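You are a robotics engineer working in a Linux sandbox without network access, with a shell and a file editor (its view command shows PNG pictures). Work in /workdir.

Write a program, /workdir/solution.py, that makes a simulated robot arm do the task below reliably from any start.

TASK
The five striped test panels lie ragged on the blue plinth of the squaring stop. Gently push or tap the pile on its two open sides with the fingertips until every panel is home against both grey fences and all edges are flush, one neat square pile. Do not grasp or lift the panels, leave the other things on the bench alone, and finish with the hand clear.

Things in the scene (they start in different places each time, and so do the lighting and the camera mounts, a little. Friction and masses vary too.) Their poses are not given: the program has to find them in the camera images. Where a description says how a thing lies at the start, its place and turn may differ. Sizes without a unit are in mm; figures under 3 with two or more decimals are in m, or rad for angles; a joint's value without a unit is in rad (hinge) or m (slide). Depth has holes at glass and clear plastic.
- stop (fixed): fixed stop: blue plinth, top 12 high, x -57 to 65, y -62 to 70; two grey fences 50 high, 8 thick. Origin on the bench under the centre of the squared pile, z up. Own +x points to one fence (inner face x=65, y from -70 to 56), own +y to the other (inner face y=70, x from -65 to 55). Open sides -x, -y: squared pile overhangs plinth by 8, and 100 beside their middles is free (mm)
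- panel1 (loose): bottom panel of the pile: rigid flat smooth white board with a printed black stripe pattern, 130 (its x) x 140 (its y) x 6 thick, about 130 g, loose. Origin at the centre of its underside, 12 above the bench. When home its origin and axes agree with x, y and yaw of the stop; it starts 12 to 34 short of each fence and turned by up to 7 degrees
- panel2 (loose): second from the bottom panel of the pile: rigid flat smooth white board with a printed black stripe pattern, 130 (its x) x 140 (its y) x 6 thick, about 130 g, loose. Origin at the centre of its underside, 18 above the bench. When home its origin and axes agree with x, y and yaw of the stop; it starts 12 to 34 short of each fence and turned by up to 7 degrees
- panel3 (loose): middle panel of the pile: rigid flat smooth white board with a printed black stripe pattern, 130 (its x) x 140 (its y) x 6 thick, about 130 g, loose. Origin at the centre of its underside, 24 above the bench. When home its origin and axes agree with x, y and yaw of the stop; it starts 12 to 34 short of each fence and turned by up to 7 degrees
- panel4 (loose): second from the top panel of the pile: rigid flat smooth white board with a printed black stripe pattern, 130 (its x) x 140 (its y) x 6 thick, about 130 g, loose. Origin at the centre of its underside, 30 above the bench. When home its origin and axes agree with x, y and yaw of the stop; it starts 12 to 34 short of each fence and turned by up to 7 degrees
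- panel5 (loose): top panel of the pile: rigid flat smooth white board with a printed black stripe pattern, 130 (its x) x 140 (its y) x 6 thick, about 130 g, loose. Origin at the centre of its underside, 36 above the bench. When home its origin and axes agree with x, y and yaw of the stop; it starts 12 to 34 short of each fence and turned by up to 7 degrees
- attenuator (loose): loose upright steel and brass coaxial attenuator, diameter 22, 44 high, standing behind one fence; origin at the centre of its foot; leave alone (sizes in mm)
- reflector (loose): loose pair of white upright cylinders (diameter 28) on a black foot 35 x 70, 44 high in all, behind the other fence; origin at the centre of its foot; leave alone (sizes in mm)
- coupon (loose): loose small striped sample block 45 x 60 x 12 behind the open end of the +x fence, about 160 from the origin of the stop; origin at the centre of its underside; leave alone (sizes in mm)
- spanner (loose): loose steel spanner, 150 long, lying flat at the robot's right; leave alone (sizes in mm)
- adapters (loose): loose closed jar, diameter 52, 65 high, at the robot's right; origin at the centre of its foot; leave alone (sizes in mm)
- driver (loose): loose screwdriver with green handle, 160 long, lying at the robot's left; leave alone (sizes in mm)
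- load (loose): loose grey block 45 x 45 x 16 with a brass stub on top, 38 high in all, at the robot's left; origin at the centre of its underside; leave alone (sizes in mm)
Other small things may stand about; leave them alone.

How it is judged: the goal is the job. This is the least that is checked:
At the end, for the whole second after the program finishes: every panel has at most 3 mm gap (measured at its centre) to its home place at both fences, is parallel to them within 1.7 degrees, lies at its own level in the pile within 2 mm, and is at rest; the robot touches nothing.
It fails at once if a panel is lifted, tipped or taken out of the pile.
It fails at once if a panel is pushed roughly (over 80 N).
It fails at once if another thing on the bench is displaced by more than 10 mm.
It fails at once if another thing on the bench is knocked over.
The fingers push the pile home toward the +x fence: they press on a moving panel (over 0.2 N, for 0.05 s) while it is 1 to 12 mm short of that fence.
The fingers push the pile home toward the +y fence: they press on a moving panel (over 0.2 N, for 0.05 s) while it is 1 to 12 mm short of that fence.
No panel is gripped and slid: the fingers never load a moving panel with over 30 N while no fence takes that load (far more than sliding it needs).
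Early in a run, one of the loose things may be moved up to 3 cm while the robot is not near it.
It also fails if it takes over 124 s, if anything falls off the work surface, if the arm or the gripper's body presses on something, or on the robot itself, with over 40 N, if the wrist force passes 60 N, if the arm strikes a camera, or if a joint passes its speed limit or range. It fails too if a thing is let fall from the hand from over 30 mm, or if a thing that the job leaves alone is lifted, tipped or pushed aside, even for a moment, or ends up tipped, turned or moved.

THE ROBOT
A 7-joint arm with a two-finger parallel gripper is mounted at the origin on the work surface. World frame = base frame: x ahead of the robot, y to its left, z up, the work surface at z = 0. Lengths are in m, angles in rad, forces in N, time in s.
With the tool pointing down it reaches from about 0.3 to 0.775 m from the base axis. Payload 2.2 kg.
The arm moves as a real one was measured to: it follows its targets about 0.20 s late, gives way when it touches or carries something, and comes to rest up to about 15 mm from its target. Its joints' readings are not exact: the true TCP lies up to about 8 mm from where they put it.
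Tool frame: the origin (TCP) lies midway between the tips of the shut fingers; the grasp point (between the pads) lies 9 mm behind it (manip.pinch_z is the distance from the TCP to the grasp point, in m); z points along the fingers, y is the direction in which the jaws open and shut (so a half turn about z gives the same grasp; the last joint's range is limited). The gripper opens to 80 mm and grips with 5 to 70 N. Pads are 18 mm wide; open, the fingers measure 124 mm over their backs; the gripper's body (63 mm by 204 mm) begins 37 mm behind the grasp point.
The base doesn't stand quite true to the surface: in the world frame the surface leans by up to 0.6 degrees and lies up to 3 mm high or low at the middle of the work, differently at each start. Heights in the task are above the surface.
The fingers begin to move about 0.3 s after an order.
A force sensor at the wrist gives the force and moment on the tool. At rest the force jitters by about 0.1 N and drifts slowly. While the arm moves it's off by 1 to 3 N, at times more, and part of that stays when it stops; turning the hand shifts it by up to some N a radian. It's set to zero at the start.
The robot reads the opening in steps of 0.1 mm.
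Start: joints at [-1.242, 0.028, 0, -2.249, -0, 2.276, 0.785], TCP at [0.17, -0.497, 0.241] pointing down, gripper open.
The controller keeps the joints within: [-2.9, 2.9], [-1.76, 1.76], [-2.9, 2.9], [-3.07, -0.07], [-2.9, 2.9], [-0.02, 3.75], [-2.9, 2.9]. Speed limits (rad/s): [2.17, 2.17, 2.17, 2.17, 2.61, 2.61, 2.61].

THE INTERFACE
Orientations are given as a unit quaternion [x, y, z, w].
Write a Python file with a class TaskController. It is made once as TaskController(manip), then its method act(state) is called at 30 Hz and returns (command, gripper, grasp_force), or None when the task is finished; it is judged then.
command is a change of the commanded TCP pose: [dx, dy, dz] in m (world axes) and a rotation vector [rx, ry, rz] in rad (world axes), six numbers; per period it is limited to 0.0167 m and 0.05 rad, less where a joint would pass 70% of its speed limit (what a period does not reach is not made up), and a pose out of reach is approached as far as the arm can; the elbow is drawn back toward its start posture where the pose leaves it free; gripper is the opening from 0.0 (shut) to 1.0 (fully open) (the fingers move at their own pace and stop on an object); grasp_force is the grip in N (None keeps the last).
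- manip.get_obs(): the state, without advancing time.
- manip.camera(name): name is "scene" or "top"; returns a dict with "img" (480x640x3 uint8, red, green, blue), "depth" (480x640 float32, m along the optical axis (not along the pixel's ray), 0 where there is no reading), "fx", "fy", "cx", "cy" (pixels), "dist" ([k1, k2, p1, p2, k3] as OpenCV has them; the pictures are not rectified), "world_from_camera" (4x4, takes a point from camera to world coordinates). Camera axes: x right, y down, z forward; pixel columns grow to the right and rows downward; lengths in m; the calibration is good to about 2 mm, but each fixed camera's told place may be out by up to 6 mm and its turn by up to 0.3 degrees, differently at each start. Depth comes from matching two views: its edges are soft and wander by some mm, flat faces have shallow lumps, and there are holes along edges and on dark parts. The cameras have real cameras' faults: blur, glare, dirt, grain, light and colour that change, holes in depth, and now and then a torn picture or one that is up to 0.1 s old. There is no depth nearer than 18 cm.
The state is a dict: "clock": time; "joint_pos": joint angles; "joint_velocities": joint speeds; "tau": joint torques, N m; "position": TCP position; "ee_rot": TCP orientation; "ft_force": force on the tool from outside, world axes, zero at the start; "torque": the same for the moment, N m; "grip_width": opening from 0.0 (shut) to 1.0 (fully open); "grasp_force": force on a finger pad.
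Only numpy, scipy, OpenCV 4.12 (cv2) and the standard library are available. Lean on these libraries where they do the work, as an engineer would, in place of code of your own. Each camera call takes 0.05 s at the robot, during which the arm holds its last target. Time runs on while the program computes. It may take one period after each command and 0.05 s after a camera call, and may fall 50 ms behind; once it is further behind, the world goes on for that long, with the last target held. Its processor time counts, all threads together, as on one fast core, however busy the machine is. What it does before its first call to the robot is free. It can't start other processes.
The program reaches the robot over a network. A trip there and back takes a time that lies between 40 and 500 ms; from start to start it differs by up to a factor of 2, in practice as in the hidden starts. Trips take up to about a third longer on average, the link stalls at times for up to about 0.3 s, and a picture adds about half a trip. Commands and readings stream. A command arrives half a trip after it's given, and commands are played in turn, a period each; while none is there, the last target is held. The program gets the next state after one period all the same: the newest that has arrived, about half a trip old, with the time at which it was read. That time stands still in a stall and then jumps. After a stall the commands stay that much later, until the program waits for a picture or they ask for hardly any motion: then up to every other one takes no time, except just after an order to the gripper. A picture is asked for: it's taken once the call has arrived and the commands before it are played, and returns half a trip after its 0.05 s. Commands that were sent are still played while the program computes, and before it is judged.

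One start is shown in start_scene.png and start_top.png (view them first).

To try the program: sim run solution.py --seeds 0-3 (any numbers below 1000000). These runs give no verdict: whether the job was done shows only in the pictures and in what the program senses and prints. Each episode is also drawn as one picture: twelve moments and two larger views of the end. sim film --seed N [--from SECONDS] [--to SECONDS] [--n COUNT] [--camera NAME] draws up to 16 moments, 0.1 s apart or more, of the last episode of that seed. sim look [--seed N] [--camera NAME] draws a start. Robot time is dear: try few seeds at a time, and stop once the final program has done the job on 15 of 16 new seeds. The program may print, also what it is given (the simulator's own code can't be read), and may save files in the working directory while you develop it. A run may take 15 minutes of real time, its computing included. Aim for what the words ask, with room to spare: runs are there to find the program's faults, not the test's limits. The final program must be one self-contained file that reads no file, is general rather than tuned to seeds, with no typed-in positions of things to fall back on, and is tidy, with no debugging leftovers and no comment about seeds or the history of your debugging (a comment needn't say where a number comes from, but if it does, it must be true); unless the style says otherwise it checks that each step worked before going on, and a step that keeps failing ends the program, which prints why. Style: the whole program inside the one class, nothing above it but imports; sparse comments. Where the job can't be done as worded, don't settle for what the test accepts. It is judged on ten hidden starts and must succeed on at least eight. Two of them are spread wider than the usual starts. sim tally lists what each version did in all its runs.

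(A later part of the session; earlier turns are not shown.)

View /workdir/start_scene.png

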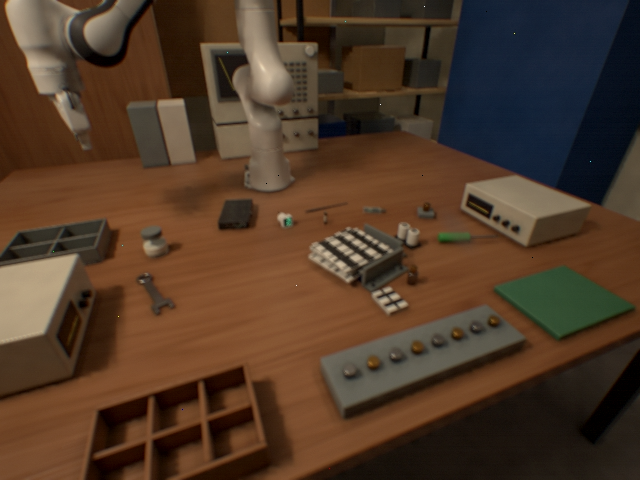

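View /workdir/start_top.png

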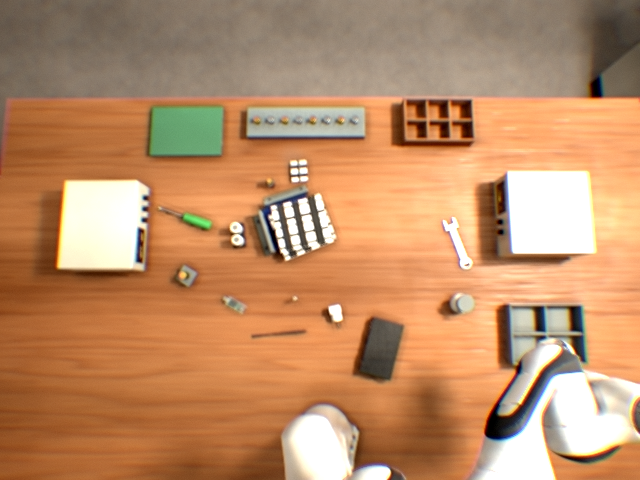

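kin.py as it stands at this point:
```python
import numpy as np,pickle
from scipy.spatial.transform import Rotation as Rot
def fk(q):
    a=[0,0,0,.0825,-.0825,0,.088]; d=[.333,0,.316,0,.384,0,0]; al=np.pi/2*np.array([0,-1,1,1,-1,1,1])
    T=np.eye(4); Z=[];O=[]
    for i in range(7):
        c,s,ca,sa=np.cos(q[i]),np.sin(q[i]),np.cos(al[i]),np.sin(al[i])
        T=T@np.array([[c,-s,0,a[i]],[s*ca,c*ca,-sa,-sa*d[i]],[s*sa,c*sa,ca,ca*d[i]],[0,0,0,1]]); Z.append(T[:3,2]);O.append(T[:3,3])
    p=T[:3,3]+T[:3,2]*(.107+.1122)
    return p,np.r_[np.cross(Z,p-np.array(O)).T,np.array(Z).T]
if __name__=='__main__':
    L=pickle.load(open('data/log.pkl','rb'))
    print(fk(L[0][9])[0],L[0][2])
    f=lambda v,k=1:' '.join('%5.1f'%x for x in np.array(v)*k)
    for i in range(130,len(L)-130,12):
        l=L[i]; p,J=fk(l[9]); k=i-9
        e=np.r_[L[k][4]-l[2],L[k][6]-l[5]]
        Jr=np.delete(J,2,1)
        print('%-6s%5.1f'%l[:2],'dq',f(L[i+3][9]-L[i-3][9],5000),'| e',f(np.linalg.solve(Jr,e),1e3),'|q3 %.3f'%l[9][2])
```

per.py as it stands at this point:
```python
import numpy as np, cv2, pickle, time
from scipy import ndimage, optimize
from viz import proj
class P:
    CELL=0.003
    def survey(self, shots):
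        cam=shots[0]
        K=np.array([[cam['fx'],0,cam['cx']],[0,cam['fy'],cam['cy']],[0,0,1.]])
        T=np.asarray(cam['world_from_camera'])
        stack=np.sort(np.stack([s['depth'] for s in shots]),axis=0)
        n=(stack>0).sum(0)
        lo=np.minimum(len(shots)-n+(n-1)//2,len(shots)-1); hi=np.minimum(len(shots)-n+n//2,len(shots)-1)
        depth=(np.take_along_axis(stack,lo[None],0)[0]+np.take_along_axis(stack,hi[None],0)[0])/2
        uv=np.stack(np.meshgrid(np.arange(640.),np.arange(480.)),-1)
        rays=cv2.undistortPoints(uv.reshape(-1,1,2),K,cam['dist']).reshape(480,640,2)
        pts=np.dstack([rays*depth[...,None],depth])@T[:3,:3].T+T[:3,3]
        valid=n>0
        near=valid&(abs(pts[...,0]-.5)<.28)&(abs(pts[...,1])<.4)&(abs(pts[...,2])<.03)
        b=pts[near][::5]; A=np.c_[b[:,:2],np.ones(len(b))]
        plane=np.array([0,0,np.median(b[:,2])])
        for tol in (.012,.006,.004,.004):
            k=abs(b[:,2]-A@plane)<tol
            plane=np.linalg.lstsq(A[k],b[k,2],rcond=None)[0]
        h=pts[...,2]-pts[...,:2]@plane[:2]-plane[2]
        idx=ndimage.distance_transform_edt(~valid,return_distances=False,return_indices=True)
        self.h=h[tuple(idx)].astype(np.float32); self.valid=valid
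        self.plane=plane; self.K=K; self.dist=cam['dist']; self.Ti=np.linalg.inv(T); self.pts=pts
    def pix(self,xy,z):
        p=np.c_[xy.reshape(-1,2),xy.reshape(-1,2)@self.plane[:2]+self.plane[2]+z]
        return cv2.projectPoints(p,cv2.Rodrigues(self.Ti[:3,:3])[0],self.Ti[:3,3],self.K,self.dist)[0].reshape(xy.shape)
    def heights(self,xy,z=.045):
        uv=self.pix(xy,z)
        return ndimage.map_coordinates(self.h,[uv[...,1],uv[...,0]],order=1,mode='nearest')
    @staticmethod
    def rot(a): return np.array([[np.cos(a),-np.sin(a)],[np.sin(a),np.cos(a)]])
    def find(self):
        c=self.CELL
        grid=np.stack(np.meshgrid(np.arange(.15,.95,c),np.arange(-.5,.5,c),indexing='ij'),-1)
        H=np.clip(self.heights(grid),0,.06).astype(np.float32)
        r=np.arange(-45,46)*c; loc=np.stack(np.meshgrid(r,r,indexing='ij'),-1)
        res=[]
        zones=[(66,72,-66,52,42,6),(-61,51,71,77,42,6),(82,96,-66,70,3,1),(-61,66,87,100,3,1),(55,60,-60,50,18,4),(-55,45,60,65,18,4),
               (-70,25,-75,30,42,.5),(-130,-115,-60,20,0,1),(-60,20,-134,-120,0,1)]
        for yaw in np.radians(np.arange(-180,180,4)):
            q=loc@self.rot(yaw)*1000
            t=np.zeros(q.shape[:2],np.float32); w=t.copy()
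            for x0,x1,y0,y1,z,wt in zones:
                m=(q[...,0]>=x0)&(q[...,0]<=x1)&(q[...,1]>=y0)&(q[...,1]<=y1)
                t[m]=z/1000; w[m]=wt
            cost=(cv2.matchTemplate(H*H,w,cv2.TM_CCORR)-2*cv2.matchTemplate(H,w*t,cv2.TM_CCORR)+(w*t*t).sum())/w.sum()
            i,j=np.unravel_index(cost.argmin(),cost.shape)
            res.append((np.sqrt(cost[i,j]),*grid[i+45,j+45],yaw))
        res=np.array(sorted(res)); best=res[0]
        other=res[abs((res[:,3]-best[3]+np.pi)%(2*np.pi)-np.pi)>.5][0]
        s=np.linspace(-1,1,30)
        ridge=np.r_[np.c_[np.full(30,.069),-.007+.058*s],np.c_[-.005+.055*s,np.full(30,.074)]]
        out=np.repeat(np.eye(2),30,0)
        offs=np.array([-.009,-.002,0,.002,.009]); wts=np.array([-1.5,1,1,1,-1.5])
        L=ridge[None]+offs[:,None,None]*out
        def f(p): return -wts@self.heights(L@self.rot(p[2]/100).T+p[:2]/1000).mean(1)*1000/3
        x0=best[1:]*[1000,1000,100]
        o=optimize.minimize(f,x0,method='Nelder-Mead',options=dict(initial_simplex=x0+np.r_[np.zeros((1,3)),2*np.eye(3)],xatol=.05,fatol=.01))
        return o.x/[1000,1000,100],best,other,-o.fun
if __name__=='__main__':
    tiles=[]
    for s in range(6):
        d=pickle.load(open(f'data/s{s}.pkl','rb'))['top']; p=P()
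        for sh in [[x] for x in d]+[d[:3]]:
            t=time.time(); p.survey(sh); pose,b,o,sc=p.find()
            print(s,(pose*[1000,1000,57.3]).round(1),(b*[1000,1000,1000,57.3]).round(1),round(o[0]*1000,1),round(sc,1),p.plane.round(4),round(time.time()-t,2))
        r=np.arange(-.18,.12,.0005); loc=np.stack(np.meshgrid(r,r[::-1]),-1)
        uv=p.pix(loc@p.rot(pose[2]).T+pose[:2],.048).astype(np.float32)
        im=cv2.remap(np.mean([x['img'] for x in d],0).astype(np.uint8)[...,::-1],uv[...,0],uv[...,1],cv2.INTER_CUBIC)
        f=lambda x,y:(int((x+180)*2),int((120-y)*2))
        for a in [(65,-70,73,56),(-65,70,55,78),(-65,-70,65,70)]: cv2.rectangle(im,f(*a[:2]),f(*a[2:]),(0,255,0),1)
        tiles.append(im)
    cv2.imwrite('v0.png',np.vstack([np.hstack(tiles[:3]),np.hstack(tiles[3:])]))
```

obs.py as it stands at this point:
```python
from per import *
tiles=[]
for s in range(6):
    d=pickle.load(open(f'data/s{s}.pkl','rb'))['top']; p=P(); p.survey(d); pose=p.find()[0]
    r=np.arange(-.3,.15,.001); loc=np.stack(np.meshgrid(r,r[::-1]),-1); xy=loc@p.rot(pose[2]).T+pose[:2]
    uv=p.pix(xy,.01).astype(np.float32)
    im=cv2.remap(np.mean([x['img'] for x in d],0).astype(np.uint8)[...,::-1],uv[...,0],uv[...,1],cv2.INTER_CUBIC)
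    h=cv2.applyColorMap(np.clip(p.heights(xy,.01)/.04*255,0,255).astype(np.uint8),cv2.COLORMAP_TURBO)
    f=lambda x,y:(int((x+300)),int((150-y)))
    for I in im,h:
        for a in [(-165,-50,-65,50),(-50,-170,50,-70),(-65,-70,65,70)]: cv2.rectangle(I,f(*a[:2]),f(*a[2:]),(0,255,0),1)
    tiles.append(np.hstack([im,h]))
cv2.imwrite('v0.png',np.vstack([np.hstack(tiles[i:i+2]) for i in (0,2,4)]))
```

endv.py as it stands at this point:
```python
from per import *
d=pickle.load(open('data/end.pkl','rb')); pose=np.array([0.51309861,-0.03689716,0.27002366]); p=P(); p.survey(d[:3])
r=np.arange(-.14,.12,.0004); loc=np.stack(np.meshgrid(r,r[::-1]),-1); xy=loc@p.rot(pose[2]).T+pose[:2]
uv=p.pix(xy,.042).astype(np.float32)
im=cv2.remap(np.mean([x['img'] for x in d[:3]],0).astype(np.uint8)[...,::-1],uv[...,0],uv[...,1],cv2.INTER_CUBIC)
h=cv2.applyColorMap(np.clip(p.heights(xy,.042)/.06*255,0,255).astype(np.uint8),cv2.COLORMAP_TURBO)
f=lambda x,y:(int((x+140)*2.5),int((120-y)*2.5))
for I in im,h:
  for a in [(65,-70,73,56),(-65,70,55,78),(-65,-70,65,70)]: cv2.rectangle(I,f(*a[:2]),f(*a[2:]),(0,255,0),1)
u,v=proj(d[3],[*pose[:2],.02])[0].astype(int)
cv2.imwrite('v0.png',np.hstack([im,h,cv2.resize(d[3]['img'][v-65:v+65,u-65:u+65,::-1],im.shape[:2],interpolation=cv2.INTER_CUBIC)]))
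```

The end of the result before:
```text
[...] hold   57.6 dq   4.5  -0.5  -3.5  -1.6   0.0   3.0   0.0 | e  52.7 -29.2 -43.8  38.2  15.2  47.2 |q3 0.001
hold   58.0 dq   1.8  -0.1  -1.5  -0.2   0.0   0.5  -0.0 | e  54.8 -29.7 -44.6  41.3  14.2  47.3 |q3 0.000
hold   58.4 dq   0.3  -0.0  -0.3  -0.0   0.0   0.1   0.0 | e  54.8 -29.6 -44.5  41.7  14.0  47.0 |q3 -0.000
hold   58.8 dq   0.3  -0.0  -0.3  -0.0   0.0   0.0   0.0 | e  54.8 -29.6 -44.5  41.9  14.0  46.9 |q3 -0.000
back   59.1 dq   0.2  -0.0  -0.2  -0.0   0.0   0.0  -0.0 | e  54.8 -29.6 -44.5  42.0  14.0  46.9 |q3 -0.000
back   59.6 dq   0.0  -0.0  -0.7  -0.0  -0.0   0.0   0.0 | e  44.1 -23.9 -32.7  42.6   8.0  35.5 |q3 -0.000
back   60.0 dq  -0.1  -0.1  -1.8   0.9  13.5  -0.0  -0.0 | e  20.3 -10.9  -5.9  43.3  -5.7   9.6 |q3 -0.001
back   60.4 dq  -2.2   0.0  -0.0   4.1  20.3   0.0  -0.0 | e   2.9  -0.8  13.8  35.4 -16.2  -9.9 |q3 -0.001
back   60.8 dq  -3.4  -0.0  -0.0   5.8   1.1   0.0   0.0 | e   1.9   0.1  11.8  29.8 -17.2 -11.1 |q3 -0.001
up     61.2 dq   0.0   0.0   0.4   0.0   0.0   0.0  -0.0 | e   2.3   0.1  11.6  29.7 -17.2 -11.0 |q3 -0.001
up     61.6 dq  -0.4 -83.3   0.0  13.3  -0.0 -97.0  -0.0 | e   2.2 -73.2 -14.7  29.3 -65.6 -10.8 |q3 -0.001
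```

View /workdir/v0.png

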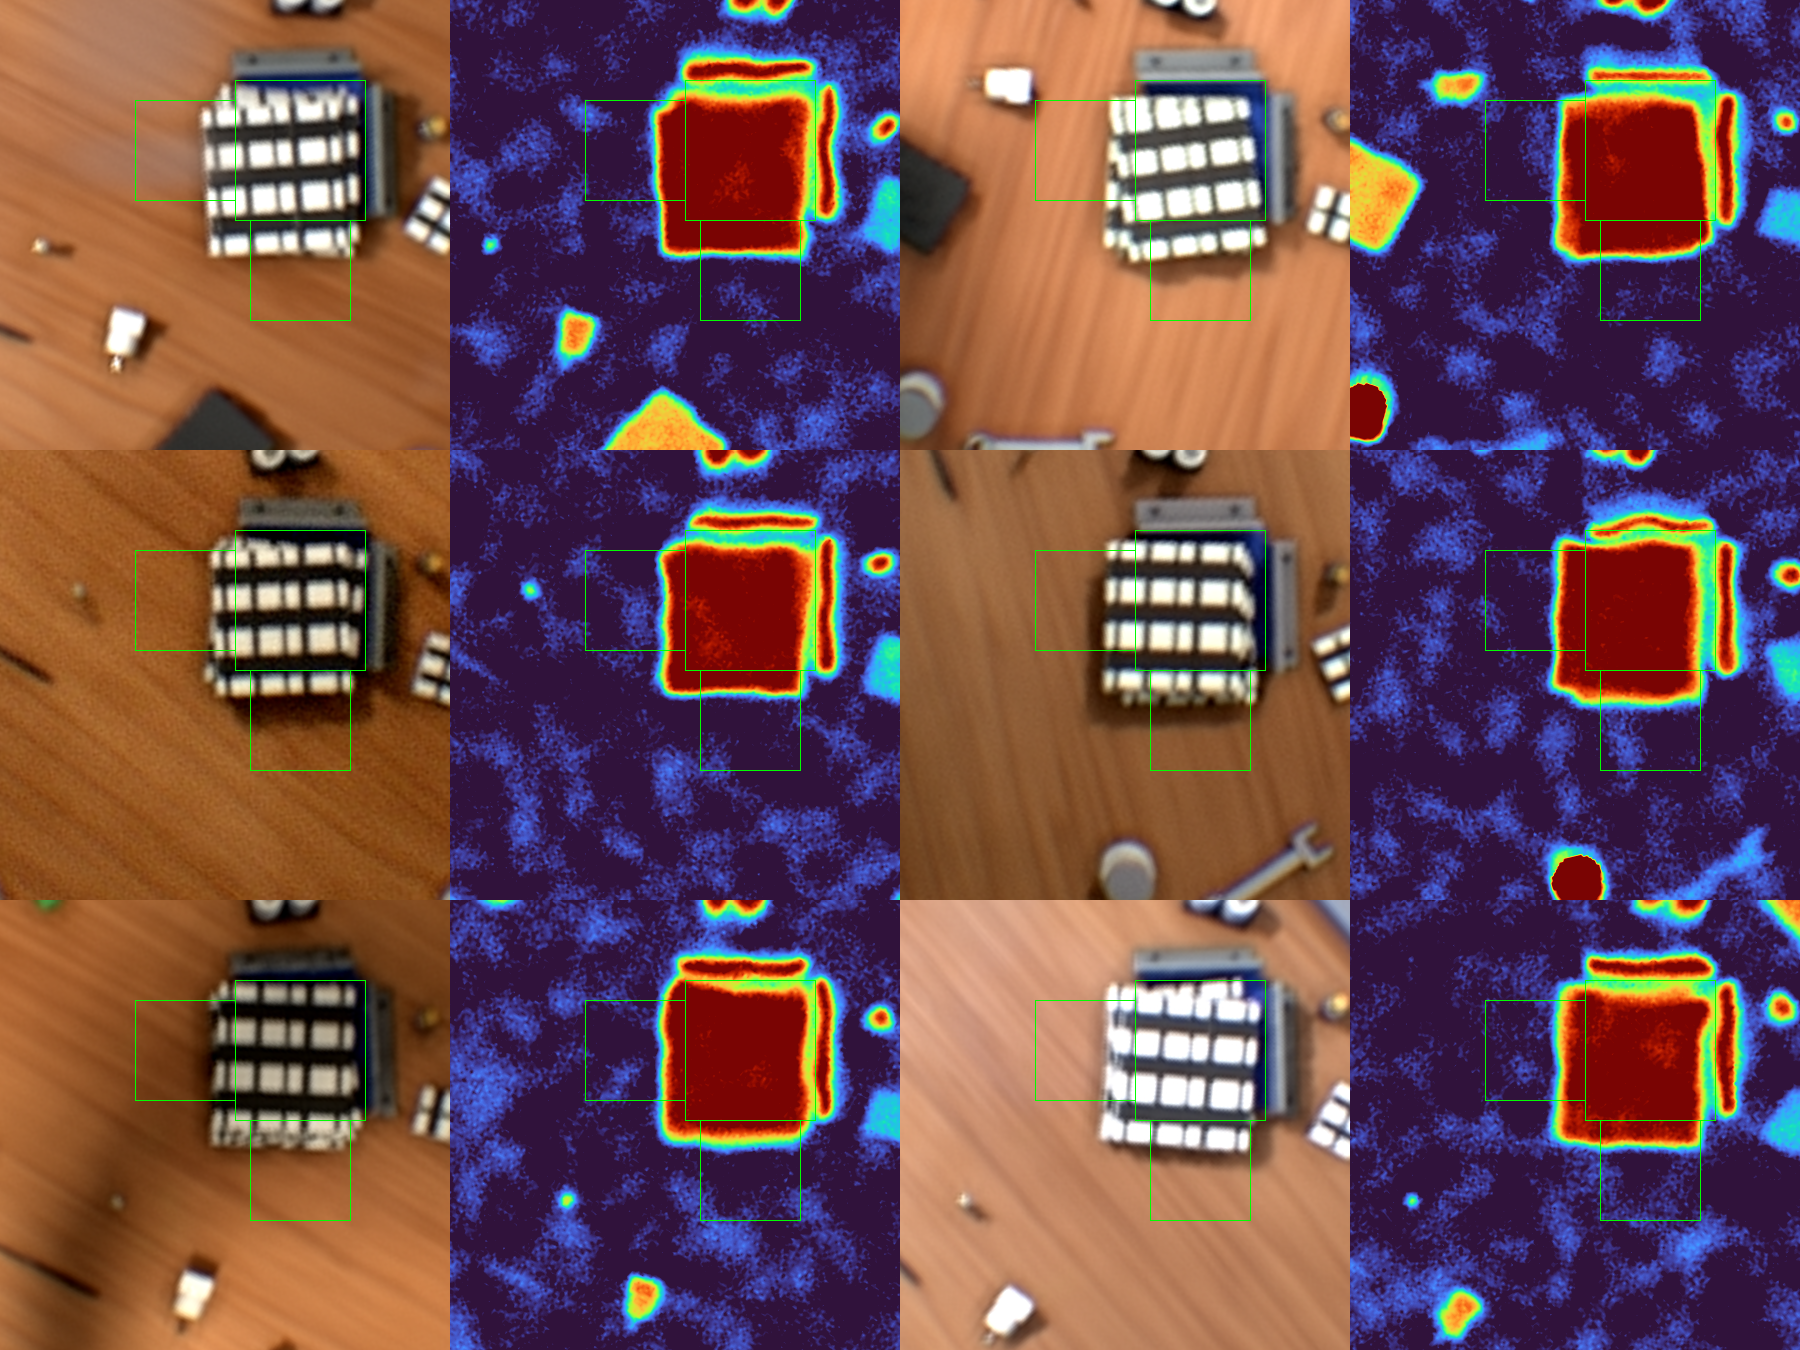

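```bash
cd /workdir; cp data/log.pkl data/log_exp1.pkl; cat > fit.py <<'E'
from kin import *
from scipy.optimize import least_squares
L=pickle.load(open('data/log_exp1.pkl','rb'))
rows=[]
F0=None
for i in range(130,len(L)-130,2):
    l=L[i]
    if l[0]!='push' and l[0]!='hold' and l[0]!='back' and abs(L[i][2][2])>.0045: F0=l[7]
    if abs(l[9][2])>.025: continue
    p,J=fk(l[9]); k=i-9
    dq=(L[i+3][9]-L[i-3][9])/max(L[i+3][1]-L[i-3][1],.1)
    if abs(dq).max()>.08: continue
    e=np.r_[L[k][4]-l[2],L[k][6]-l[5]]
    Dq=np.linalg.solve(np.r_[J,np.eye(7)[2:3]],np.r_[e,-l[9][2]])
    rows.append((J,Dq,dq,l[7]-F0,e))
def res(x):
    Kq=np.array([40,30,50,25,35,25,10])*x[2]; out=[]
    for J,Dq,dq,F,e in rows:
        t=J.T@(np.repeat([x[0]*100,x[1]],3)*e)+Kq*Dq+J[:3].T@F-x[3:10]*np.sign(dq)-x[10:17]
        out+=list(t[abs(dq)>.005])
    return np.r_[out,.01*x[3:]]
o=least_squares(res,np.r_[4,15,1,np.ones(7),np.zeros(7)]); print(o.x.round(2),np.std(o.fun))
o=least_squares(lambda y:res(np.r_[4,15,1,y]),np.r_[np.ones(7),np.zeros(7)]); print(o.x.round(2),np.std(o.fun))
o=least_squares(lambda y:res(np.r_[7.5,15,1,y]),np.r_[np.ones(7),np.zeros(7)]); print(o.x.round(2),np.std(o.fun))
E
python3 fit.py
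```

```text
[ 3.06  3.59  0.7   0.67  0.93  0.44  0.88  0.33  0.37  0.31  0.06 -0.49
 -0.44  0.22  0.33  0.1  -0.08] 0.2855260529389655
[ 1.01  1.23  0.33  1.29  0.54  0.59  0.67  0.14 -0.68 -0.33  0.36  0.54
  0.18 -0.15] 0.38465386045132816
[ 1.84  1.59 -0.71  2.24  0.53  0.33  0.67  0.44 -1.15  0.71  0.83  0.53
  0.37 -0.15] 1.0188224884568824
```

```bash
cd /workdir; cat > fit.py <<'E'
from kin import *
from scipy.optimize import least_squares
L=pickle.load(open('data/log_exp1.pkl','rb'))
T=np.array([l[1] for l in L]); Q=np.array([l[9] for l in L]); Js=np.array([fk(q)[1] for q in Q])
def seg(t0,t1):
    idx=np.where((T>t0)&(T<t1))[0]; F0=np.mean([L[i][7] for i in idx[:10]],0)
    return idx,F0
segs=[seg(16.6,32.9),seg(47.7,62.3)]
def qc(i,k):
    l=L[i]; e=np.r_[L[i-k][4]-l[2],L[i-k][6]-l[5]]
    return Q[i]+np.linalg.solve(np.r_[Js[i],np.eye(7)[2:3]],np.r_[e,0.])
QC={i:qc(i,7) for idx,_ in segs for i in idx}
def sim(X):
    out=[]
    for idx,F0 in segs:
        q=np.tile(Q[idx[0]],(len(X),1))
        for i in idx:
            J=Js[i]; K=X[:,0,None,None]*100*(J[:3].T@J[:3])+X[:,1,None,None]*(J[3:].T@J[3:])+np.eye(7)*abs(X[:,None,2:9])*10
            A=K*(1+30*X[:,9,None,None]); F=L[i][7]-F0
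            t=np.einsum('nij,nj->ni',K,QC[i]-q)+J[:3].T@F+X[:,17:24]; d=np.zeros_like(q)
            for it in range(12):
                for j in range(7):
                    r=t[:,j]-(A[:,j]*d).sum(1)+A[:,j,j]*d[:,j]
                    d[:,j]=np.sign(r)*np.maximum(abs(r)-abs(X[:,10+j]),0)/A[:,j,j]
            q=q+d; out.append(((q-Q[i])@J.T)*[1e3,1e3,1e3,100,100,100])
    return np.concatenate(out,1)
for x0 in (np.r_[4,15,4,3,5,2.5,3.5,2.5,1,.2,np.ones(7)*.7,np.zeros(7)],np.r_[0,0,15,15,15,15,7,10,3,.2,.6,3,1,3,1,2,.7,np.zeros(7)]):
    x=x0.copy(); w=np.r_[1,.2,np.ones(22)]*.5
    def jac(x):
        r=sim(x+np.r_[np.zeros((1,24)),.01*np.eye(24)]); return np.r_[((r[1:]-r[0])/.01).T,np.diag(w)]
    o=least_squares(lambda x:np.r_[sim(x[None])[0],w*(x-x0)],x0,jac,max_nfev=25)
    print(o.x[:10].round(2),'f',o.x[10:17].round(2),'g',o.x[17:].round(2),o.fun[:-24].reshape(-1,6).std(0).round(2))
E
time python3 fit.py
```

```text
[ 2.88 12.28  9.08  1.76 12.31  2.76  2.5   5.36  0.02  0.33] f [1.94 0.65 1.69 0.92 1.76 1.07 0.23] g [ 1.64  0.57 -1.61 -0.08  1.55 -0.02 -0.06] [1.15 0.8  2.11 0.2  0.28 0.77]
[ 3.09  9.2   5.32  3.03 25.9   2.38 -2.99  3.15 -0.    0.34] f [ 0.6   0.91  0.01  0.87 -2.45  0.65 -0.75] g [ 0.24  0.66  0.4  -0.12 -0.23  0.01  0.57] [1.15 0.84 2.09 0.28 0.28 0.63]

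real	1m10.201s
user	1m18.887s
sys	0m0.116s
```

```bash
cd /workdir; cat > fit2.py <<'E'
exec(open('fit.py').read().split("for x0 in")[0])
import sys
k=int(sys.argv[1])
segs=[seg(11,32.2),seg(42,61.6)]
QC={i:qc(i,k) for idx,_ in segs for i in idx}
x0=np.r_[4,15,4,3,5,2.5,3.5,2.5,1,.1,.6,1.3,.6,1.3,.6,.6,.6,np.zeros(7)]
w=np.r_[1,.2,np.ones(7)*5,np.ones(15)*2]
def jac(x):
    r=sim(x+np.r_[np.zeros((1,24)),.01*np.eye(24)]); return np.r_[((r[1:]-r[0])/.01).T,np.diag(w)]
o=least_squares(lambda x:np.r_[sim(x[None])[0],w*(x-x0)],x0,jac,max_nfev=25)
R=o.fun[:-24].reshape(-1,6)
print(k,o.x[:10].round(2),'f',o.x[10:17].round(2),'g',o.x[17:].round(2),R.std(0).round(2))
if k==10:
  for i,r in list(zip(np.r_[segs[0][0],segs[1][0]],R))[::24]: print(L[i][0],round(T[i],1),r.round(1))
E
export OMP_NUM_THREADS=1 OPENBLAS_NUM_THREADS=1; for k in 8 10 12 14; do python3 fit2.py $k > f$k.txt & done; wait; cat f8.txt f1?.txt
```

```text
8 [ 3.51 11.79  5.07  3.49  6.25  1.77  3.13  2.99 -0.    0.33] f [2.15 1.03 0.83 0.68 0.96 0.75 0.62] g [ 1.62  0.57 -0.18 -0.1   0.33 -0.1   0.39] [0.87 0.63 0.96 0.2  0.39 0.73]
10 [ 3.51 12.16  5.14  3.53  6.09  1.76  3.15  3.08 -0.    0.22] f [1.22 1.06 0.89 0.69 0.8  0.78 0.49] g [ 0.66  0.57 -0.24 -0.11  0.19 -0.1   0.25] [0.73 0.51 0.79 0.19 0.39 0.73]
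touch 11.0 [-0.   0.  -0.1  0.  -0.  -0. ]
touch 11.9 [ 0.1 -0.2  0.5 -0.2  0.   0.3]
touch 12.7 [ 1.1 -0.5  1.  -0.2 -0.1  0.6]
touch 13.4 [ 1.2 -0.3  0.4 -0.1 -0.1  0.6]
touch 14.2 [ 1.3 -0.   0.4  0.1 -0.1  0.6]
hold 15.1 [0.7 0.  0.1 0.2 0.  0.7]
up 15.9 [ 0.5 -0.2 -0.1  0.1  0.1  0.8]
trim 16.7 [-1.  -0.4 -1.   0.2  0.4  0.8]
trim 17.4 [-1.  -0.7 -0.9  0.1  0.4  0.8]
trim 18.3 [-0.9 -0.3 -1.   0.1  0.3  0.9]
push 19.1 [-0.4 -0.6 -0.9  0.   0.3  0.3]
push 19.9 [ 0.  -0.6 -0.7  0.   0.2  0.1]
push 20.6 [-0.4  0.3 -1.   0.   0.1  0. ]
push 21.5 [-0.9  0.6 -1.   0.   0.   0. ]
push 22.3 [-0.6  0.9 -0.1 -0.  -0.1  0.2]
push 23.0 [-0.3  0.9  0.4 -0.1 -0.2  0. ]
push 23.8 [-0.5  0.2  0.2 -0.1 -0.1  0.2]
push 24.7 [-0.6  0.4 -0.  -0.1 -0.2  0.3]
push 25.5 [-0.2  0.3  0.4 -0.2 -0.4  0.5]
push 26.3 [-0.3  0.   0.1 -0.2 -0.4  0.5]
push 27.0 [-0.2 -0.2  0.6 -0.3 -0.4  0.6]
push 27.9 [ 0.8  0.4  0.3 -0.3 -0.7  0.6]
hold 28.7 [ 1.1  0.4  0.4 -0.3 -0.9  0.5]
back 29.5 [ 0.9  0.5  0.4 -0.3 -0.8  0.4]
back 30.3 [-0.3  0.3 -0.1 -0.3 -0.6  0.4]
back 31.0 [ 1.  -0.   0.6 -0.2  0.3  0.4]
up 31.9 [ 1.2  0.2  0.7 -0.2  0.4  0.5]
touch 42.5 [ 0.2  0.1 -0.1  0.  -0.1 -0. ]
touch 43.2 [-0.3  0.5 -1.6  0.2  0.  -0. ]
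touch 44.1 [ 0.5  0.4 -0.3  0.2 -0.3 -0.1]
touch 44.9 [ 0.5  0.4 -1.   0.2 -0.2 -0.2]
hold 45.7 [ 0.3  0.3 -1.8  0.2 -0.2 -0.3]
up 46.5 [ 0.2  0.  -1.8  0.2 -0.2 -0.4]
up 47.3 [ 2.3 -0.7  1.4  0.  -0.8 -0.4]
trim 48.1 [ 0.4 -0.2  0.2  0.1 -0.4 -0.4]
trim 48.9 [ 0.  -0.1 -0.1  0.2 -0.3 -0.4]
push 49.7 [-0.7 -0.  -0.2  0.2  0.1 -0.3]
push 50.5 [-1.1  0.   0.5  0.2  0.1 -0.2]
push 51.3 [-0.5  0.   0.3  0.   0.1  0.1]
push 52.1 [-0.2  0.1  0.2 -0.   0.1 -0.1]
push 52.9 [ 0.5 -0.5  0.6  0.   0.3 -0. ]
push 53.7 [ 0.4 -0.2  0.6  0.1  0.4 -0.1]
push 54.5 [ 0.1 -0.6  0.4  0.1  0.4 -0.2]
push 55.3 [ 0.4  0.  -0.   0.2  0.4 -0.3]
push 56.1 [ 0.6 -0.1  0.3  0.2  0.3 -0.4]
push 56.9 [ 0.2  0.4  0.2  0.3  0.5 -0.8]
hold 57.7 [-0.6  0.5 -0.1  0.4  0.7 -1.6]
hold 58.5 [-0.7 -0.2  0.1  0.4  0.7 -2.1]
back 59.3 [-0.7 -0.3  0.1  0.4  0.7 -2.2]
back 60.1 [ 0.4 -2.5  1.1  0.2  0.4 -2.3]
back 60.9 [-1.   0.2 -0.  -0.1  0.8 -0.9]
12 [ 3.53 11.88  5.01  3.39  5.82  1.78  3.18  2.95 -0.    0.13] f [1.   1.03 0.89 0.71 0.87 0.75 0.72] g [ 0.39  0.55 -0.21 -0.11  0.17 -0.09  0.48] [0.65 0.43 0.67 0.19 0.39 0.72]
14 [ 3.55  8.25  4.89  3.52  5.6   1.83  3.17  2.96 -0.    0.08] f [0.62 1.06 0.9  0.72 0.92 0.71 0.84] g [ 0.02  0.55 -0.24 -0.09  0.34 -0.08  0.67] [0.62 0.49 0.6  0.18 0.36 0.73]
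```

```bash
cd /workdir; cat > solution.py <<'E'
from collections import deque

import cv2
import numpy as np
from scipy import ndimage, optimize, spatial
from scipy.spatial.transform import Rotation


class TaskController:
    """Squares the pile by pushing its two open sides in turn with the sides of the parted fingers.

    Side 0 is pushed along +x of the stop, side 1 along +y. Units are m, rad, N and s.
    """

    RATE = 30
    UP = np.array([0.0, 0.0, 1.0])
    HALF = np.array([0.065, 0.070])
    OPENING = 0.054
    FINGER = np.array([0.010, 0.022])  # half width, thickness
    BODY = np.array([0.032, 0.102])  # half sizes
    TIP_HEIGHT = 0.0105  # tips reach the bottom panel, the gripper's body clears the fences
    HOVER = 0.09
    LEAN = np.radians(2.0)  # tips lead, to make up for the taper of the fingers
    ROOM = 0.024  # clearance wanted for the errors of camera and arm
    LAST_PUSH_START = 94.0

    # Approximate stiffness and joint friction of the arm.
    TOOL_STIFFNESS = np.repeat([350.0, 12.0], 3)
    JOINT_STIFFNESS = np.array([50.0, 35.0, 55.0, 18.0, 31.0, 30.0, 10.0])
    FRICTION = np.array([0.45, 0.9, 0.0, 0.62, 0.35, 0.6, 0.25])

    # x from, x to, y from, y to, height (mm, frame of the stop), weight
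    TEMPLATE = [(66, 72, -66, 52, 42, 6), (-61, 51, 71, 77, 42, 6),
                (82, 96, -66, 70, 3, 1), (-61, 66, 87, 100, 3, 1),
                (55, 60, -60, 50, 18, 4), (-55, 45, 60, 65, 18, 4),
                (-70, 25, -75, 30, 42, 0.5),
                (-130, -115, -60, 20, 0, 1), (-60, 20, -134, -120, 0, 1)]

    def __init__(self, manip):
        self.manip = manip
        self.job = self.run()
        self.forces = deque(maxlen=5)
        self.ref_p = None
        self.bias = np.zeros(6)
        self.slip = np.zeros(7)
        self.bench = [None, None]
        self.stalls = [[], []]

    def act(self, state):
        self.clock = state["clock"]
        self.q = np.asarray(state["joint_pos"])
        self.p = np.array(state["position"])
        self.r = Rotation.from_quat(state["ee_rot"])
        self.forces.append(np.array(state["ft_force"]))
        self.force = np.mean(self.forces, axis=0)
        if self.ref_p is None:
            self.ref_p = self.cmd_p = self.p
            self.ref_r = self.cmd_r = self.r
        last_p, last_r = self.ref_p, self.ref_r
        try:
            next(self.job)
        except StopIteration:
            return None
        offset = self.bias + self.friction_offset(self.twist(last_p, last_r, self.ref_p, self.ref_r))
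        step = self.twist(self.cmd_p, self.cmd_r, self.ref_p + offset[:3],
                          Rotation.from_rotvec(offset[3:]) * self.ref_r)
        step /= max(1.0, np.linalg.norm(step[:3]) / 0.014, np.linalg.norm(step[3:]) / 0.045)
        self.cmd_p = self.cmd_p + step[:3]
        self.cmd_r = Rotation.from_rotvec(step[3:]) * self.cmd_r
        return step, self.OPENING / 0.08, None

    # The job

    def run(self):
        try:
            yield from self.square_pile()
            print("Done: the pile is home against both fences.")
        except RuntimeError as error:
            print("Stopped:", error)
            yield from self.escape()

    def square_pile(self):
        shots = yield from self.locate_stop()
        yield from self.stand_aside()
        fresh = self.photograph(3)
        self.survey(shots + fresh)
        self.stop = self.fit_fences(self.stop)[0]
        self.survey(fresh)
        self.lanes = [self.plan_lane(side) for side in (0, 1)]
        side = 0
        while True:
            yield from self.push_side(side)
            side = 1 - side
            late = self.clock > self.LAST_PUSH_START
            firm = all(len(s) > 1 and abs(s[-1] - s[-2]) < 0.002 for s in self.stalls)
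            if not (firm or late):
                continue
            yield from self.stand_aside()
            self.survey(self.photograph(3))
            proud = self.overhang()
            yield
            if firm and proud.max() < 0.005:
                return
            if self.clock > self.LAST_PUSH_START:
                raise RuntimeError(f"out of time: the stalls {'agree' if firm else 'do not agree'}, "
                                   f"the open sides stand {np.round(proud * 1000, 1)} mm proud")

    def push_side(self, side):
        ahead, pose = self.direction(side), self.hand_pose(side)
        if self.bench[side] is None:
            start = yield from self.land(side)
        else:
            start = self.place(side, self.stalls[side][-1] - 0.025, -0.004)
            start[2] += self.bench[side] + self.TIP_HEIGHT
            yield from self.hover_over(start, pose)
        yield from self.glide(start, pose, 0.1)
        yield from self.settle(0.003)
        yield from self.press(side)
        stall = self.p
        self.stalls[side].append(self.to_stop(stall)[side])
        yield from self.glide(self.ref_p + ahead * ((stall - self.ref_p) @ ahead - 0.02), pose, 0.07)
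        yield from self.wait_until(lambda: (stall - self.p) @ ahead > 0.01, "the fingers did not come off the pile")
        yield from self.glide(self.ref_p + self.UP * (self.HOVER - self.TIP_HEIGHT), pose, 0.15)

    def land(self, side):
        """Feels for the bench beside the pile; returns the point from which to push."""
        pose = self.hand_pose(side)
        known = self.bench[1 - side]
        expected, doubt = (0.0, 0.018) if known is None else (known, 0.007)
        for _ in range(2):
            spot = self.place(side, *self.lanes[side])
            yield from self.hover_over(spot, pose)
            yield from self.glide(spot + self.UP * (expected + doubt + 0.004), pose, 0.09)
            yield from self.hold(0.5)
            touched = yield from self.creep(-self.UP, self.force, 3.5, spot[2] + expected - doubt, 0.012)
            if touched and self.p[2] - spot[2] < expected + doubt:
                self.bench[side] = self.p[2] - spot[2]
                return spot + self.UP * (self.bench[side] + self.TIP_HEIGHT)
            yield from self.glide(spot + self.UP * self.HOVER, pose, 0.1)
            yield from self.stand_aside()
            self.survey(self.photograph(3))
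            self.lanes[side] = self.plan_lane(side)
            expected, doubt = 0.0, 0.018
        raise RuntimeError("the fingertips did not find the bench where it should be")

    def press(self, side):
        """Pushes until more force brings no more travel."""
        ahead, zero = self.direction(side), self.force
        limit = self.place(side, -self.HALF[side] + 0.02, 0.0)
        for load, speed in ((6.0, 0.016), (12.0, 0.009), (17.0, 0.006), (21.0, 0.004)):
            if not (yield from self.creep(ahead, zero, load, limit @ ahead, speed)):
                raise RuntimeError("the push met no fence")
            if load > 10:
                before = self.p
                yield from self.hold(0.8)
                if (self.p - before) @ ahead < 0.0007:
                    return

    # Motion

    @staticmethod
    def twist(p0, r0, p1, r1):
        return np.r_[p1 - p0, (r1 * r0.inv()).as_rotvec()]

    def jacobian(self):
        links = zip([0, 0, 0, 0.0825, -0.0825, 0, 0.088], [0.333, 0, 0.316, 0, 0.384, 0, 0],
                    np.radians([0, -90, 90, 90, -90, 90, 90]), self.q)
        frame, axes, origins = np.eye(4), [], []
        for a, d, alpha, angle in links:
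            c, s, ca, sa = np.cos(angle), np.sin(angle), np.cos(alpha), np.sin(alpha)
            frame = frame @ [[c, -s, 0, a], [s * ca, c * ca, -sa, -sa * d], [s * sa, c * sa, ca, ca * d], [0, 0, 0, 1]]
            axes.append(frame[:3, 2])
            origins.append(frame[:3, 3])
        return np.r_[np.cross(axes, self.p - np.array(origins)).T, np.transpose(axes)]

    def friction_offset(self, motion):
        """How far the target must lead to overcome the joints' friction in the way they last moved."""
        jac = self.jacobian()
        turn = np.linalg.lstsq(jac * (self.FRICTION > 0), motion, rcond=1e-6)[0]
        self.slip = np.clip(self.slip + np.clip(turn / 0.0015, -0.3, 0.3), -1, 1)
        stiffness = jac.T * self.TOOL_STIFFNESS @ jac + np.diag(self.JOINT_STIFFNESS)
        return jac @ np.linalg.solve(stiffness, self.FRICTION * self.slip)

    def trim(self, free=None):
        """Integrates the pose error, except along the direction `free`."""
        error = self.twist(self.p, self.r, self.ref_p, self.ref_r)
        if free is not None:
            error[:3] -= free * (error[:3] @ free)
        most = np.repeat([0.005, 0.02], 3)
        self.bias = np.clip(self.bias + 0.8 / self.RATE * np.clip(error, -most, most), -5 * most, 5 * most)

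    def hold(self, seconds):
        for _ in range(round(seconds * self.RATE)):
            yield

    def wait_until(self, condition, complaint):
        for _ in range(3 * self.RATE):
            if condition():
                return
            yield
        raise RuntimeError(complaint)

    def glide(self, p, r, speed, guarded=True):
        p0, r0, zero = self.ref_p, self.ref_r, self.force
        move = self.twist(p0, r0, p, r)
        seconds = max(0.4, 1.5 * np.linalg.norm(move[:3]) / speed, 1.5 * np.linalg.norm(move[3:]) / 1.2)
        for u in np.linspace(0, 1, int(seconds * self.RATE) + 1)[1:]:
            if guarded and np.linalg.norm(self.force - zero) > 30:
                raise RuntimeError("the hand met something on its way")
            done = move * u * u * (3 - 2 * u)
            self.ref_p, self.ref_r = p0 + done[:3], Rotation.from_rotvec(done[3:]) * r0
            yield

    def settle(self, tolerance):
        yield from self.hold(0.6)
        for _ in range(4 * self.RATE):
            error = self.twist(self.p, self.r, self.ref_p, self.ref_r)
            if np.linalg.norm(error[:3]) < tolerance and np.linalg.norm(error[3:]) < 0.03:
                return
            self.trim()
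            yield
        if np.linalg.norm(error[:3]) > 0.008:
            raise RuntimeError("the arm did not reach its target")

    def creep(self, way, zero, load, limit, speed):
        """Moves along `way` until the force against it reaches `load` (True) or p . way reaches `limit`."""
        while (zero - self.force) @ way < load:
            if self.p @ way > limit or (self.ref_p - self.p) @ way > 0.07:
                return False
            if np.linalg.norm(self.force - zero) > 30:
                raise RuntimeError("the hand caught on something")
            self.ref_p = self.ref_p + way * speed / self.RATE
            self.trim(way)
            yield
        return True

    def hover_over(self, p, r):
        yield from self.glide(np.r_[p[:2], self.bench_z(p[:2]) + self.HOVER], r, 0.28)
        yield from self.settle(0.004)

    def stand_aside(self):
        """Takes the arm out of the top camera's view of the pile."""
        bearing = np.arctan2(self.stop[1], self.stop[0]) - 0.8
        if self.ref_p[2] < 0.15:
            yield from self.glide(np.r_[self.ref_p[:2], 0.16], self.ref_r, 0.25)
        yield from self.glide(np.array([0.46 * np.cos(bearing), 0.46 * np.sin(bearing), 0.22]), self.hand_pose(0), 0.3)
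        yield from self.hold(0.3)

    def escape(self):
        if self.p[2] < 0.06:
            side = int(abs(self.r.apply([1, 0, 0]) @ self.direction(1)) > 0.7)
            yield from self.glide(self.p - 0.012 * self.direction(side), self.ref_r, 0.06, guarded=False)
            yield from self.hold(0.5)
        yield from self.glide(np.r_[self.ref_p[:2], max(self.ref_p[2], 0.16)], self.ref_r, 0.15, guarded=False)
        yield from self.hold(1.0)

    # Frames

    @staticmethod
    def rot2(angle):
        return np.array([[np.cos(angle), -np.sin(angle)], [np.sin(angle), np.cos(angle)]])

    @staticmethod
    def grid(xs, ys):
        return np.stack(np.meshgrid(xs, ys, indexing="ij"), axis=-1)

    def to_stop(self, p):
        return (p[..., :2] - self.stop[:2]) @ self.rot2(self.stop[2])

    def to_world(self, xy):
        return xy @ self.rot2(self.stop[2]).T + self.stop[:2]

    def bench_z(self, xy):
        return xy @ self.plane[:2] + self.plane[2]

    def place(self, side, along, across):
        xy = self.to_world(np.roll([along, across], side))
        return np.r_[xy, self.bench_z(xy)]

    def direction(self, side):
        flat = self.rot2(self.stop[2])[:, side]
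        way = np.r_[flat, flat @ self.plane[:2]]
        return way / np.linalg.norm(way)

    def hand_pose(self, side):
        bearing = np.arctan2(self.stop[1], self.stop[0])
        yaw = bearing + (self.stop[2] - bearing + 1.75) % np.pi - 1.75 + side * np.pi / 2
        lean = Rotation.from_rotvec(self.LEAN * np.cross(self.direction(side), self.UP))
        return lean * Rotation.from_euler("xz", [np.pi, yaw])

    # Vision

    def photograph(self, count):
        return [self.manip.camera("top") for _ in range(count)]

    def survey(self, shots):
        """Merges depth pictures into a point and a height above the bench for each pixel."""
        cam = shots[0]
        self.lens = np.array([[cam["fx"], 0, cam["cx"]], [0, cam["fy"], cam["cy"]], [0, 0, 1]]), np.array(cam["dist"])
        mount = np.asarray(cam["world_from_camera"])
        self.view = np.linalg.inv(mount)
        stack = np.sort([shot["depth"] for shot in shots], axis=0)
        count = (stack > 0).sum(axis=0)
        middle = np.minimum(len(shots) - count + np.array([(count - 1) // 2, count // 2]), len(shots) - 1)
        depth = np.take_along_axis(stack, middle, axis=0).mean(axis=0)
        nearest = ndimage.distance_transform_edt(count == 0, return_distances=False, return_indices=True)
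        depth = depth[tuple(nearest)][..., None]
        pixels = np.indices(count.shape, dtype=float)[::-1].reshape(2, -1).T
        rays = cv2.undistortPoints(pixels[:, None].copy(), *self.lens).reshape(*count.shape, 2)
        self.points = np.dstack([rays * depth, depth]) @ mount[:3, :3].T + mount[:3, 3]
        bench = self.points[::2, ::2].reshape(-1, 3)
        bench = bench[(abs(bench - [0.5, 0, 0]) < [0.28, 0.4, 0.03]).all(axis=1)]
        if len(bench) < 1000:
            raise RuntimeError("the top camera does not show the bench")
        terms = np.c_[bench[:, :2], np.ones(len(bench))]
        self.plane = np.array([0, 0, np.median(bench[:, 2])])
        for tolerance in (0.012, 0.006, 0.004, 0.004):
            flat = abs(bench[:, 2] - terms @ self.plane) < tolerance
            self.plane = np.linalg.lstsq(terms[flat], bench[flat, 2], rcond=None)[0]
        self.height = self.points[..., 2] - self.bench_z(self.points[..., :2])

    def heights(self, xy, level=0.045):
        """Heights seen along the rays through the points xy at `level` above the bench."""
        points = np.c_[xy.reshape(-1, 2), self.bench_z(xy).ravel() + level]
        uv = cv2.projectPoints(points, cv2.Rodrigues(self.view[:3, :3])[0], self.view[:3, 3], *self.lens)[0]
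        return ndimage.map_coordinates(self.height, uv[:, 0].T[::-1], order=1, mode="nearest").reshape(xy.shape[:-1])

    def locate_stop(self):
        for _ in range(3):
            shots = self.photograph(3)
            self.survey(shots)
            self.stop, ridge = max(map(self.fit_fences, self.match_template()), key=lambda fit: fit[1])
            yield
            if ridge > 0.008:
                return shots
        raise RuntimeError("the squaring stop was not found")

    def match_template(self):
        """The best few poses (x, y, yaw) of the stop and its pile in the height map."""
        cell, reach = 0.003, 45
        world = self.grid(np.arange(0.15, 0.95, cell), np.arange(-0.5, 0.5, cell))
        seen = np.clip(self.heights(world), 0, 0.06).astype(np.float32)
        patch = self.grid(*[np.arange(-reach, reach + 1) * cell * 1000] * 2)
        matches = []
        for yaw in np.radians(np.arange(-180, 180, 4)):
            x, y = np.moveaxis(patch @ self.rot2(yaw), -1, 0)
            model, weight = np.zeros((2, *x.shape), np.float32)
            for x0, x1, y0, y1, z, w in self.TEMPLATE:
                zone = (x >= x0) & (x <= x1) & (y >= y0) & (y <= y1)
                model[zone], weight[zone] = z / 1000, w
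            cost = (cv2.matchTemplate(seen * seen, weight, cv2.TM_CCORR) + (weight * model * model).sum()
                    - 2 * cv2.matchTemplate(seen, weight * model, cv2.TM_CCORR)) / weight.sum()
            i, j = np.unravel_index(cost.argmin(), cost.shape)
            matches.append((cost[i, j], *world[i + reach, j + reach], yaw))
        best = []
        for match in np.array(sorted(matches)):
            if all(np.cos(match[3] - pose[2]) < 0.85 for pose in best):
                best.append(match[1:])
        return best[:3]

    def fit_fences(self, guess):
        """Refines the pose on the fences' ridges; also returns how far the fainter one stands out."""
        s = np.linspace(-1, 1, 30)
        crest = np.r_[np.c_[np.full(30, 0.069), -0.007 + 0.058 * s], np.c_[-0.005 + 0.055 * s, np.full(30, 0.074)]]
        probes = crest + np.multiply.outer([-0.009, -0.002, 0, 0.002, 0.009], np.repeat(np.eye(2), 30, axis=0))
        kernel = np.array([-1.5, 1, 1, 1, -1.5]) / 3

        def ridges(pose):
            return (kernel @ self.heights(probes @ self.rot2(pose[2]).T + pose[:2])).reshape(2, -1).mean(axis=1)

        simplex = guess + np.r_[np.zeros((1, 3)), np.diag([0.002, 0.002, 0.02])]
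        pose = optimize.minimize(lambda x: -ridges(x).sum(), guess, method="Nelder-Mead",
                                 options={"initial_simplex": simplex, "xatol": 2e-4, "fatol": 1e-5}).x
        return pose, ridges(pose).min()

    def plan_lane(self, side):
        """Where to lower the fingers (along, across the push), clear of the pile and of other things."""
        height = cv2.medianBlur(self.height.astype(np.float32), 3)
        local = self.to_stop(self.points)
        solid = (height > 0.01) & (height < 0.15) & (abs(local).max(axis=-1) < 0.3)
        labels = ndimage.label(solid)[0]
        core = labels[solid & (abs(local + 0.02).max(axis=-1) < 0.03)]
        if not len(core):
            raise RuntimeError("there is no pile on the stop")
        pile = (labels == np.bincount(core).argmax()) & (local.min(axis=-1) > -0.14)
        others = solid & ~pile & (local.max(axis=-1) < 0.06) | solid & (local.min(axis=-1) < -0.14)
        local = np.roll(local, side, axis=-1)
        tall = others & (height > 0.038)
        home = -self.HALF[side] - self.FINGER[0]
        hand = np.array([self.FINGER[0], self.OPENING / 2 + self.FINGER[1]])

        def clearance(mask, along, across, half, to=None):
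            to = along if to is None else to
            beyond = abs(local[mask] - [(along + to) / 2, across]) - half - [(to - along) / 2, 0]
            return np.linalg.norm(np.maximum(beyond, 0), axis=1).min(initial=self.ROOM)

        def room(along, across):
            return min(clearance(pile, along, across, hand), clearance(others, along, across, hand, home),
                       clearance(tall, along, across, self.BODY, home))

        middle = (-0.016, -0.004)[side]
        lanes = [(along, middle + shift) for shift in (0, -0.006, 0.006, -0.012, 0.012)
                 for along in np.arange(home - 0.03, home - 0.1, -0.003)]
        lane = max(lanes, key=lambda candidate: room(*candidate))
        if room(*lane) < 0.006:
            raise RuntimeError("there is no room for the hand beside the pile")
        return lane

    def overhang(self):
        """How far the pile stands out beyond its home outline on each open side."""
        step = 0.001
        proud = []
        for side, half in enumerate(self.HALF):
            strip = self.grid(np.arange(-half - 0.04, -half + 0.02, step) + step / 2, np.linspace(-0.05, 0.05, 40))
            seen = self.heights(self.to_world(np.roll(strip, side, axis=-1)), 0.03)
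            filled = np.clip((seen - 0.01) / 0.022, 0, 1)
            proud.append(np.median(filled.sum(axis=0)) * step - 0.02)
        return np.array(proud)
E
sed -i 's/ndimage, optimize, spatial/ndimage, optimize/' solution.py
cat > off.py <<'E'
import pickle,time,numpy as np
from solution import TaskController as T
for s in range(6):
    d=pickle.load(open(f'data/s{s}.pkl','rb'))['top']; c=T(None); t=time.time()
    c.survey(d[:3]); t1=time.time(); fits=[c.fit_fences(g) for g in c.match_template()]; t2=time.time()
    c.stop=max(fits,key=lambda f:f[1])[0]
    print(s,[(np.round(f[0]*[1e3,1e3,57.3]).tolist(),round(float(f[1])*1e3,1)) for f in fits],np.round([c.plan_lane(0),c.plan_lane(1)],3).tolist(),c.overhang().round(4),np.round([t1-t,t2-t1,time.time()-t2],2))
c.survey(pickle.load(open('data/end.pkl','rb'))[:3]); c.stop=np.array([0.51309861,-0.03689716,0.27002366]); print(c.overhang())
E
python3 off.py
```

```text
0 [([562.0, -108.0, -64.0], 16.6), ([532.0, -116.0, -154.0], 11.0), ([557.0, -92.0, 30.0], 9.6)] [[-0.135, -0.016], [-0.143, -0.004]] [0.0301 0.0353] [0.23 0.57 0.6 ]
1 [([513.0, -37.0, 15.0], 17.1), ([514.0, -61.0, -72.0], 8.6), ([500.0, -35.0, 104.0], 8.5)] [[-0.132, -0.016], [-0.146, -0.004]] [0.0275 0.0331] [0.19 0.45 0.77]
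2 [([485.0, -106.0, -54.0], 18.1), ([468.0, -112.0, -145.0], 11.3), ([484.0, -97.0, 37.0], 8.9)] [[-0.129, -0.016], [-0.134, -0.004]] [0.0223 0.0233] [0.13 0.48 0.73]
3 [([476.0, -121.0, -15.0], 12.8), ([466.0, -139.0, -104.0], 4.9), ([464.0, -112.0, 73.0], 10.0)] [[-0.135, -0.016], [-0.143, -0.004]] [0.0308 0.0285] [0.14 0.46 0.75]
4 [([578.0, -0.0, -59.0], 15.8), ([563.0, -3.0, -149.0], 4.9), ([578.0, 8.0, 31.0], 7.6)] [[-0.129, -0.016], [-0.134, -0.004]] [0.0236 0.0235] [0.18 0.55 0.58]
5 [([632.0, 40.0, -41.0], 15.8), ([613.0, 25.0, -131.0], 9.5), ([624.0, 54.0, 50.0], 5.4)] [[-0.135, -0.016], [-0.137, -0.004]] [0.0287 0.028 ] [0.1  0.59 0.63]
[0.00308216 0.0042794 ]
```

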